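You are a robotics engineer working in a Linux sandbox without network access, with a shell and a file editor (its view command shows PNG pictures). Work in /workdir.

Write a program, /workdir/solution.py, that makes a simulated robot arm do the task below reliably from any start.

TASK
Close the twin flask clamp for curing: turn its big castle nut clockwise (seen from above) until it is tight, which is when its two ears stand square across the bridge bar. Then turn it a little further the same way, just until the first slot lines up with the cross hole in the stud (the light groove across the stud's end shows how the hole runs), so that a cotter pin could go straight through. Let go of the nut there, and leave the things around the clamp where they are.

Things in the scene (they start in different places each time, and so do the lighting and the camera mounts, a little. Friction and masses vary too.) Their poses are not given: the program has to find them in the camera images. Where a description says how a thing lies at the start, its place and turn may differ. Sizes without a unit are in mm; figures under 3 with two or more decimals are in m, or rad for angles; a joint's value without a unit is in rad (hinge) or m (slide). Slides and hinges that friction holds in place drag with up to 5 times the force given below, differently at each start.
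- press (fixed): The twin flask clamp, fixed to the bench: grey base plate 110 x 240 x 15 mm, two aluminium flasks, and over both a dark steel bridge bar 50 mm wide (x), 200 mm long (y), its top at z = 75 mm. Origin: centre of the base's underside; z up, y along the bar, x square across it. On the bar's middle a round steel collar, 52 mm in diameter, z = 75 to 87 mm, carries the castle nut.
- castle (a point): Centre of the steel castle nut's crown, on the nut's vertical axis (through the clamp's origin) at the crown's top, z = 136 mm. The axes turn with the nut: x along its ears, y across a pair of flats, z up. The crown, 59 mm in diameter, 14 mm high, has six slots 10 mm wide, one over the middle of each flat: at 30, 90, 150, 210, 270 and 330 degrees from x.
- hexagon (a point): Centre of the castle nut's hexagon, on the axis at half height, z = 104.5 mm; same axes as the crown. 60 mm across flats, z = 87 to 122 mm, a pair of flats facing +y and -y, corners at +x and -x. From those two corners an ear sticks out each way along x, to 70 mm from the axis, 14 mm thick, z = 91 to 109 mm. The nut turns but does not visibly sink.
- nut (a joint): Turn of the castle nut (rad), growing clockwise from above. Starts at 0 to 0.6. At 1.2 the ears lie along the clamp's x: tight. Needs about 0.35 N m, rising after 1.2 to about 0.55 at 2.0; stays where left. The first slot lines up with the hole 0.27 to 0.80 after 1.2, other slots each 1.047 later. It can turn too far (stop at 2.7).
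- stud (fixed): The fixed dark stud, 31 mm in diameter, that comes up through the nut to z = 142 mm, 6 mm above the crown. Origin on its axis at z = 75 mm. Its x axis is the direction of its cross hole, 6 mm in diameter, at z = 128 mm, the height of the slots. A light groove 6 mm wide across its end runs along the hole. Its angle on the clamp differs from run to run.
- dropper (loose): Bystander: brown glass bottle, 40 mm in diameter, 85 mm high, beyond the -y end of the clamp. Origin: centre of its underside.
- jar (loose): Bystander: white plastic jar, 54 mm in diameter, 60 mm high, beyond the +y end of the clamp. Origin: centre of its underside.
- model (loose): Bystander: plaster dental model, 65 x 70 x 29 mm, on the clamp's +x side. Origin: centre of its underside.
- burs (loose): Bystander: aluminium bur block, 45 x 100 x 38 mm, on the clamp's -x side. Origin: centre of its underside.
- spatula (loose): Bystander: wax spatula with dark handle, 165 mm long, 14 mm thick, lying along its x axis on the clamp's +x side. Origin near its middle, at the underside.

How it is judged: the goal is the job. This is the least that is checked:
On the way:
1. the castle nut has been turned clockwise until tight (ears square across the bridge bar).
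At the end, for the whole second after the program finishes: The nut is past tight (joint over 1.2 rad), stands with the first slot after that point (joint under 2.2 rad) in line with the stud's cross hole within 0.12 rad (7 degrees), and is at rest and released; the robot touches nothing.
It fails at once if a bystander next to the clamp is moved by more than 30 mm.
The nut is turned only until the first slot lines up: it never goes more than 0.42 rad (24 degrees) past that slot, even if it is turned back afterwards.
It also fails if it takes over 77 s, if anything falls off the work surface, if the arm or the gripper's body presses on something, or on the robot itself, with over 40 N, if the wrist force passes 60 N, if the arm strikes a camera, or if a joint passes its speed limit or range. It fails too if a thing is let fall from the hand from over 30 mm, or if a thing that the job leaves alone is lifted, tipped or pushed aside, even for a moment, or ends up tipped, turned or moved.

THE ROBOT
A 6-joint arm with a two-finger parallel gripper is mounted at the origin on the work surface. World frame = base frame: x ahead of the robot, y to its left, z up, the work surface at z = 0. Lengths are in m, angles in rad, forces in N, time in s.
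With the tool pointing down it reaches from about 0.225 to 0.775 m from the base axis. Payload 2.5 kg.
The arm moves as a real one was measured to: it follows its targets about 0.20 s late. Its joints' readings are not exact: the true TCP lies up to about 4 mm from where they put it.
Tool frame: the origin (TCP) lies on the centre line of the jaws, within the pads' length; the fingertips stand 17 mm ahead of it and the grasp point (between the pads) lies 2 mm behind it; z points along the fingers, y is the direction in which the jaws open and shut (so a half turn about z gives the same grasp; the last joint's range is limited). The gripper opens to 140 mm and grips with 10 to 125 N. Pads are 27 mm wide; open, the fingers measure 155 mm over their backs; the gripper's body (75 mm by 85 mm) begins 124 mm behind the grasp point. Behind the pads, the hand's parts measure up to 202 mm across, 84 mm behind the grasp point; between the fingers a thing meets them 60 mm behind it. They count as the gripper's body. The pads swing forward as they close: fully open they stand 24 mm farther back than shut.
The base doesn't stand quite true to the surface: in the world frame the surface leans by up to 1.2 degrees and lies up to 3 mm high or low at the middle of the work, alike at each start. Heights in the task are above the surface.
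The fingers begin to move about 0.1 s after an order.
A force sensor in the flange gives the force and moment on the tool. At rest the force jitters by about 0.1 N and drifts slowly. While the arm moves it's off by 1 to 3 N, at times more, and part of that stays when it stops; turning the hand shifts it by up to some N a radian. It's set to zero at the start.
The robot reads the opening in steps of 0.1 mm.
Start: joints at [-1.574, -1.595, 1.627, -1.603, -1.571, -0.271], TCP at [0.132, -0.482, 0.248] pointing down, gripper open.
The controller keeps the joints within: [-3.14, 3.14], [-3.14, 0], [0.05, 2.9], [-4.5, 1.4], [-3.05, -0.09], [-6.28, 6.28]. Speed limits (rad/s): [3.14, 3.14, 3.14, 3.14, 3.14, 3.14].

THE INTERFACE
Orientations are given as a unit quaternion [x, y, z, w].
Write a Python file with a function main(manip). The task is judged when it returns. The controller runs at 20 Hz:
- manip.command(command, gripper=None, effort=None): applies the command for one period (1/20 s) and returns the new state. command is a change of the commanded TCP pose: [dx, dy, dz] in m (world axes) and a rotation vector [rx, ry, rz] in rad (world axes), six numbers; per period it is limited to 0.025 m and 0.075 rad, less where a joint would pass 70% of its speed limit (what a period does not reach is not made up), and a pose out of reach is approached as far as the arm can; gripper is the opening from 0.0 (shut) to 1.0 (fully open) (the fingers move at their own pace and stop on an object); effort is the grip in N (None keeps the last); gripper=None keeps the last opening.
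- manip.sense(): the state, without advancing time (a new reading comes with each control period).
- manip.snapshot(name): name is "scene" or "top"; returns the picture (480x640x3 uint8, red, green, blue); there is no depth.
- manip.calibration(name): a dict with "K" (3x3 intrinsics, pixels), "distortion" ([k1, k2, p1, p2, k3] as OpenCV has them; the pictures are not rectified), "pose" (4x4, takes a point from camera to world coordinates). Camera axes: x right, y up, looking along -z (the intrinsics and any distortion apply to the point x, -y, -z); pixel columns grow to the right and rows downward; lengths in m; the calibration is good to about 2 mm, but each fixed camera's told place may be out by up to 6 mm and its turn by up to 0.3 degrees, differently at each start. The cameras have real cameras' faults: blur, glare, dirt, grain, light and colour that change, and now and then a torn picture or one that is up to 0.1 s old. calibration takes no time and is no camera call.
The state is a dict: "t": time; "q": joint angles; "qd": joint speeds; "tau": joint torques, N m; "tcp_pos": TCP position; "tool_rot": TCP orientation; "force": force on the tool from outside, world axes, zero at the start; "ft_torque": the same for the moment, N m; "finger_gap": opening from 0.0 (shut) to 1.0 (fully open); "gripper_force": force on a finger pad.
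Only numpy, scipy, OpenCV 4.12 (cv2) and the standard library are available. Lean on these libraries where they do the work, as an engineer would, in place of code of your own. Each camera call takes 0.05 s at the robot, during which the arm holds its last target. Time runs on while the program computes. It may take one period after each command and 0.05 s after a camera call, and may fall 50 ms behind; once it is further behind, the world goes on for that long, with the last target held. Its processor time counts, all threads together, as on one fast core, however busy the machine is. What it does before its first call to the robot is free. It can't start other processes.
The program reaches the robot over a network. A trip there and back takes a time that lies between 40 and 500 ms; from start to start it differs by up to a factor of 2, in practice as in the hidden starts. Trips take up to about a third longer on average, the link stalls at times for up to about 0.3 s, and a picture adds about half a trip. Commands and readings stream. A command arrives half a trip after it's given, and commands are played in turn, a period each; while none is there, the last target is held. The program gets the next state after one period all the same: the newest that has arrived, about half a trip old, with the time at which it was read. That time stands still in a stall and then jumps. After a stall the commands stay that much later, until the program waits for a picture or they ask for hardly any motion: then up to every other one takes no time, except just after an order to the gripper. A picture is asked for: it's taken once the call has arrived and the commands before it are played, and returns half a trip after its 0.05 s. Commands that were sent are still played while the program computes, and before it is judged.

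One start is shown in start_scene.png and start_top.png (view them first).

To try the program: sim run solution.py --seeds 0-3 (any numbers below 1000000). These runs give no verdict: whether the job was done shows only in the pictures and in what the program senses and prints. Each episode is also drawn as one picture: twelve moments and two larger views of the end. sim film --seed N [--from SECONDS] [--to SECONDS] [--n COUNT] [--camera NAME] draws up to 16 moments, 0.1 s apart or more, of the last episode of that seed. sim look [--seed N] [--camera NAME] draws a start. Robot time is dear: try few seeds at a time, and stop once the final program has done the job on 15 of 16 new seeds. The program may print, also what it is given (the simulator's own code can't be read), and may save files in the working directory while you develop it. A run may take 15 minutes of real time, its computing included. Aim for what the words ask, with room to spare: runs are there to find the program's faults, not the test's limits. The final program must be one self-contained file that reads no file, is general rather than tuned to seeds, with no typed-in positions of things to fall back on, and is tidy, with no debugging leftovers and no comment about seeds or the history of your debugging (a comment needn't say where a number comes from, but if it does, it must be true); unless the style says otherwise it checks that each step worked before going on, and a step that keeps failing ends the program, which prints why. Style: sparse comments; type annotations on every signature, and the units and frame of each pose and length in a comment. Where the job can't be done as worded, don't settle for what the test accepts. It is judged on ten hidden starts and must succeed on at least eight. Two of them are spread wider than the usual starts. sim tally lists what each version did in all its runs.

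View /workdir/start_scene.png

View /workdir/start_top.png

```bash
cd /workdir; ls -la; sim --help; sim run --help; sim look --help; sim film --help; nproc; python3 -V
```

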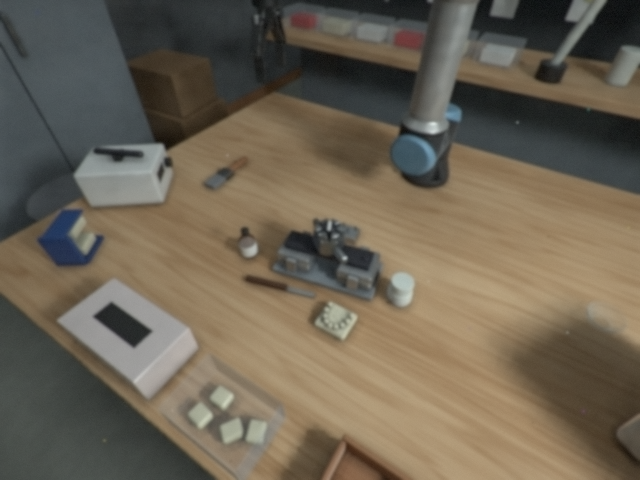

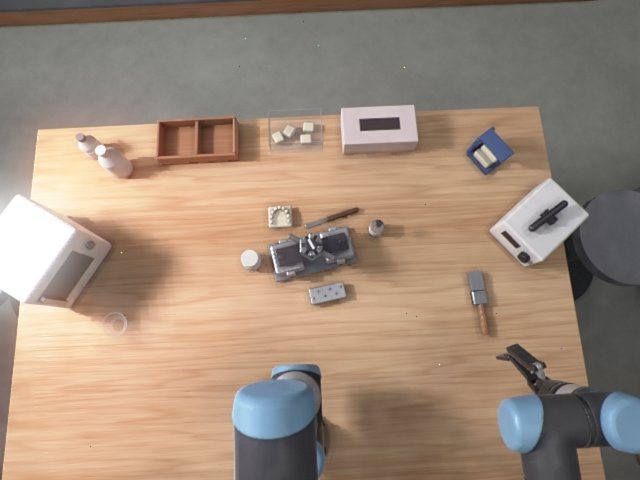

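```text
total 680
drwxr-xr-x  3 agent agent   4096 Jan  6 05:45 .
drwxr-xr-x 23 root  root    4096 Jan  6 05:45 ..
drwxr-xr-x  2 agent agent   4096 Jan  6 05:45 pics
-rw-r--r--  1 agent agent 356318 Jan  1  1970 start_scene.png
-rw-r--r--  1 agent agent 326508 Jan  1  1970 start_top.png
usage: sim [-h] {run,look,film,tally} ...

positional arguments:
  {run,look,film,tally}

options:
  -h, --help            show this help message and exit
usage: sim run [-h] [--seeds SEEDS] [--film] program

positional arguments:
  program

options:
  -h, --help     show this help message and exit
  --seeds SEEDS
  --film
usage: sim look [-h] [--seed SEED] [--camera CAMERA]

options:
  -h, --help       show this help message and exit
  --seed SEED
  --camera CAMERA
usage: sim film [-h] [--seed SEED] [--from START] [--to STOP] [--n N]
                [--camera CAMERA]

options:
  -h, --help       show this help message and exit
  --seed SEED
  --from START
  --to STOP
  --n N
  --camera CAMERA
4
Python 3.13.15
```

```bash
cd /workdir; mkdir -p data; cat > grab.py <<'E'
import numpy as np, pickle, time, os
def main(manip):
    d={'cal':{n:manip.calibration(n) for n in('scene','top')},'top':[],'scene':[],'t':[]}
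    d['s']=manip.sense()
    for i in range(8):
        for n in('top','scene'):
            d[n].append(manip.snapshot(n)); d['t'].append(manip.sense()['t'])
    k=len([f for f in os.listdir('data') if f.startswith('g')])
    print(k,d['cal'],d['s'],d['t'])
    pickle.dump(d,open('data/g%d_%d.pkl'%(k,os.getpid()),'wb'))
E
time sim run grab.py --seeds 0-3; ls data pics
```

```text
seed 0: ran (10.69 s)
  peaks (forces smoothed over 0.04 s; joint_speed as a share of its limit): {'wrist_N': 0.03, 'joint_speed': 0.0}
  printed:
    1 {'scene': {'K': array([[351.73333333,   0.        , 324.14      ],
           [  0.        , 351.73333333, 235.20666667],
           [  0.        ,   0.        ,   1.        ]]), 'distortion': array([0., 0., 0., 0., 0.]), 'pose': array([[-0.56659912, -0.60185905,  0.56278869,  0.93753719],
           [ 0.82389146, -0.4245558 ,  0.37544007,  0.23177747],
           [ 0.0129732 ,  0.67640081,  0.73641947,  0.6601165 ],
           [ 0.        ,  0.        ,  0.        ,  1.        ]])}, 'top': {'K': array([[433.96,   0.  , 319.92],
           [  0.  , 433.46, 238.35],
           [  0.  ,   0.  ,   1.  ]]), 'distortion': array([-0.05389,  0.05909, -0.00084,  0.00067, -0.01916]), 'pose': array([[-0.02507922,  0.97521925, -0.21981456,  0.26519377],
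           [-0.999564  , -0.02789002, -0.00969269, -0.08267727],
           [-0.01558313,  0.21947564,  0.97549352,  1.22934523],
           [ 0.        ,  0.        ,  0.        ,  1.        ]])}} {'t': 0.0, 'q': array([-1.574304, -1.5945  ,  1.6272  , -1.6035  , -1.5708  , -0.271308]), 'qd': array([ 8.38448478e-04, -5.53494534e-04, -1.48867035e-03, -2.36462855e-03,
           -1.27245519e-03, -4.58470798e-05]), 'tau': array([-4.19834656e-01, -2.18077707e+01, -2.37463768e+01, -2.69573099e+00,
           -1.43202142e-02,  9.45755016e-03]), 'tcp_pos': array([ 0.13230827, -0.48218558,  0.24819886]), 'tool_rot': array([ 7.95176336e-01, -6.06378260e-01, -3.55773975e-07,  2.57286664e-06]), 'force': array([0., 0., 0.]), 'ft_torque': array([-7.17702453e-05, -1.00983028e-03,  6.10856838e-04]), 'gripper_force': 0.0, 'finger_gap': 1.0004285714285712} [0.4, 0.9917, 1.55, 2.15, 2.6917, 3.2583, 3.85, 4.475, 5.075, 5.7083, 6.3167, 6.8083, 7.4417, 8.0333, 8.6583, 9.225]
seed 1: ran (13.23 s)
  peaks (forces smoothed over 0.04 s; joint_speed as a share of its limit): {'wrist_N': 0.03, 'joint_speed': 0.0}
  printed:
    3 {'scene': {'K': array([[351.73333333,   0.        , 324.14      ],
           [  0.        , 351.73333333, 235.20666667],
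           [  0.        ,   0.        ,   1.        ]]), 'distortion': array([0., 0., 0., 0., 0.]), 'pose': array([[-0.52135749, -0.61484576,  0.59173562,  0.9407142 ],
           [ 0.85324737, -0.3857337 ,  0.35096786,  0.21086733],
           [ 0.01246127,  0.68787659,  0.72572069,  0.62149483],
           [ 0.        ,  0.        ,  0.        ,  1.        ]])}, 'top': {'K': array([[433.96,   0.  , 319.92],
           [  0.  , 433.46, 238.35],
           [  0.  ,   0.  ,   1.  ]]), 'distortion': array([-0.05389,  0.05909, -0.00084,  0.00067, -0.01916]), 'pose': array([[-0.03951179,  0.97298464, -0.22746366,  0.24747811],
           [-0.99895179, -0.04372938, -0.01353024, -0.07237996],
           [-0.02311156,  0.22669063,  0.97369257,  1.25036567],
           [ 0.        ,  0.        ,  0.        ,  1.        ]])}} {'t': 0.0, 'q': array([-1.574304, -1.5945  ,  1.6272  , -1.6035  , -1.5708  , -0.271296]), 'qd': array([-0.0005934 ,  0.00045586, -0.00118328, -0.00158905,  0.00271192,
            0.00176081]), 'tau': array([-4.14789561e-01, -2.18382783e+01, -2.37348621e+01, -2.69227597e+00,
            1.13884709e-02,  2.18166549e-02]), 'tcp_pos': array([ 0.13230827, -0.48218558,  0.24819886]), 'tool_rot': array([ 7.95172698e-01, -6.06383031e-01, -3.55758537e-07,  2.57286877e-06]), 'force': array([0., 0., 0.]), 'ft_torque': array([0.01170451, 0.00780255, 0.00441039]), 'gripper_force': 0.0, 'finger_gap': 1.0004285714285712} [0.5167, 1.15, 1.8167, 2.5667, 3.3917, 4.075, 4.9083, 5.7167, 6.4917, 7.2083, 7.925, 8.6333, 9.3917, 10.1583, 10.8917, 11.6917]
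seed 2: ran (12.8 s)
  peaks (forces smoothed over 0.04 s; joint_speed as a share of its limit): {'wrist_N': 0.03, 'joint_speed': 0.0}
  printed:
    2 {'scene': {'K': array([[351.73333333,   0.        , 324.14      ],
           [  0.        , 351.73333333, 235.20666667],
           [  0.        ,   0.        ,   1.        ]]), 'distortion': array([0., 0., 0., 0., 0.]), 'pose': array([[-0.56692561, -0.59904549,  0.56545544,  0.95698593],
           [ 0.82368841, -0.40262723,  0.39928526,  0.23811876],
           [-0.01152227,  0.69212413,  0.72168651,  0.64616058],
           [ 0.        ,  0.        ,  0.        ,  1.        ]])}, 'top': {'K': array([[433.96,   0.  , 319.92],
           [  0.  , 433.46, 238.35],
           [  0.  ,   0.  ,   1.  ]]), 'distortion': array([-0.05389,  0.05909, -0.00084,  0.00067, -0.01916]), 'pose': array([[-0.10239104,  0.96940856, -0.22307651,  0.25885293],
           [-0.99467623, -0.10239832,  0.01156608, -0.0554963 ],
           [-0.0116304 ,  0.22307317,  0.97473232,  1.25601001],
           [ 0.        ,  0.        ,  0.        ,  1.        ]])}} {'t': 0.0, 'q': array([-1.574292, -1.5945  ,  1.6272  , -1.6035  , -1.5708  , -0.271296]), 'qd': array([-0.0008516 , -0.0008369 ,  0.00190155, -0.00075581,  0.00170864,
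           -0.00156835]), 'tau': array([-4.19751079e-01, -2.18587859e+01, -2.37472860e+01, -2.69619479e+00,
           -1.22091862e-02, -1.66070157e-02]), 'tcp_pos': array([ 0.13231405, -0.48218399,  0.24819886]), 'tool_rot': array([ 7.95176336e-01, -6.06378260e-01, -3.55743100e-07,  2.57287091e-06]), 'force': array([0., 0., 0.]), 'ft_torque': array([-0.00017968,  0.00170041,  0.00128227]), 'gripper_force': 0.0, 'finger_gap': 1.0004285714285712} [0.4417, 1.1667, 1.85, 2.6083, 3.2833, 4.0083, 4.7333, 5.45, 6.1833, 6.8917, 7.5167, 8.3167, 8.9583, 9.6167, 10.4417, 11.2667]
seed 3: ran (9.17 s)
  peaks (forces smoothed over 0.04 s; joint_speed as a share of its limit): {'wrist_N': 0.03, 'joint_speed': 0.0}
  printed:
    0 {'scene': {'K': array([[351.73333333,   0.        , 324.14      ],
           [  0.        , 351.73333333, 235.20666667],
           [  0.        ,   0.        ,   1.        ]]), 'distortion': array([0., 0., 0., 0., 0.]), 'pose': array([[-5.53154382e-01, -6.07529061e-01,  5.70025149e-01,
             9.56198106e-01],
           [ 8.33078222e-01, -4.02609818e-01,  3.79323096e-01,
             2.22662717e-01],
           [-9.52083011e-04,  6.84699770e-01,  7.28824614e-01,
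             6.47225589e-01],
           [ 0.00000000e+00,  0.00000000e+00,  0.00000000e+00,
             1.00000000e+00]])}, 'top': {'K': array([[433.96,   0.  , 319.92],
           [  0.  , 433.46, 238.35],
           [  0.  ,   0.  ,   1.  ]]), 'distortion': array([-0.05389,  0.05909, -0.00084,  0.00067, -0.01916]), 'pose': array([[ 0.02316012,  0.98079678, -0.19365249,  0.27187403],
           [-0.99955616,  0.01908694, -0.02287311, -0.07230588],
           [-0.01873764,  0.19409629,  0.98080351,  1.25683031],
           [ 0.        ,  0.        ,  0.        ,  1.        ]])}} {'t': 0.0, 'q': array([-1.574304, -1.5945  ,  1.6272  , -1.6035  , -1.5708  , -0.271296]), 'qd': array([-1.19259510e-03,  1.12539692e-03,  8.11446285e-04, -3.43644365e-04,
            4.49795227e-05, -1.08210359e-03]), 'tau': array([-4.39223096e-01, -2.18932407e+01, -2.37525273e+01, -2.67009377e+00,
           -1.23069004e-03, -3.18479174e-03]), 'tcp_pos': array([ 0.13230827, -0.48218558,  0.24819886]), 'tool_rot': array([ 7.95172698e-01, -6.06383031e-01, -3.55758537e-07,  2.57286877e-06]), 'force': array([0., 0., 0.]), 'ft_torque': array([-0.00921431,  0.00144321,  0.0070243 ]), 'gripper_force': 0.0, 'finger_gap': 1.0004285714285712} [0.3417, 0.775, 1.325, 1.775, 2.2417, 2.725, 3.2667, 3.8167, 4.325, 4.8, 5.2917, 5.7667, 6.1667, 6.7333, 7.225, 7.7083]
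4 run
data:
g0_868.pkl
g1_864.pkl
g2_866.pkl
g3_865.pkl

pics:

real	0m17.989s
user	0m0.027s
sys	0m0.000s
```

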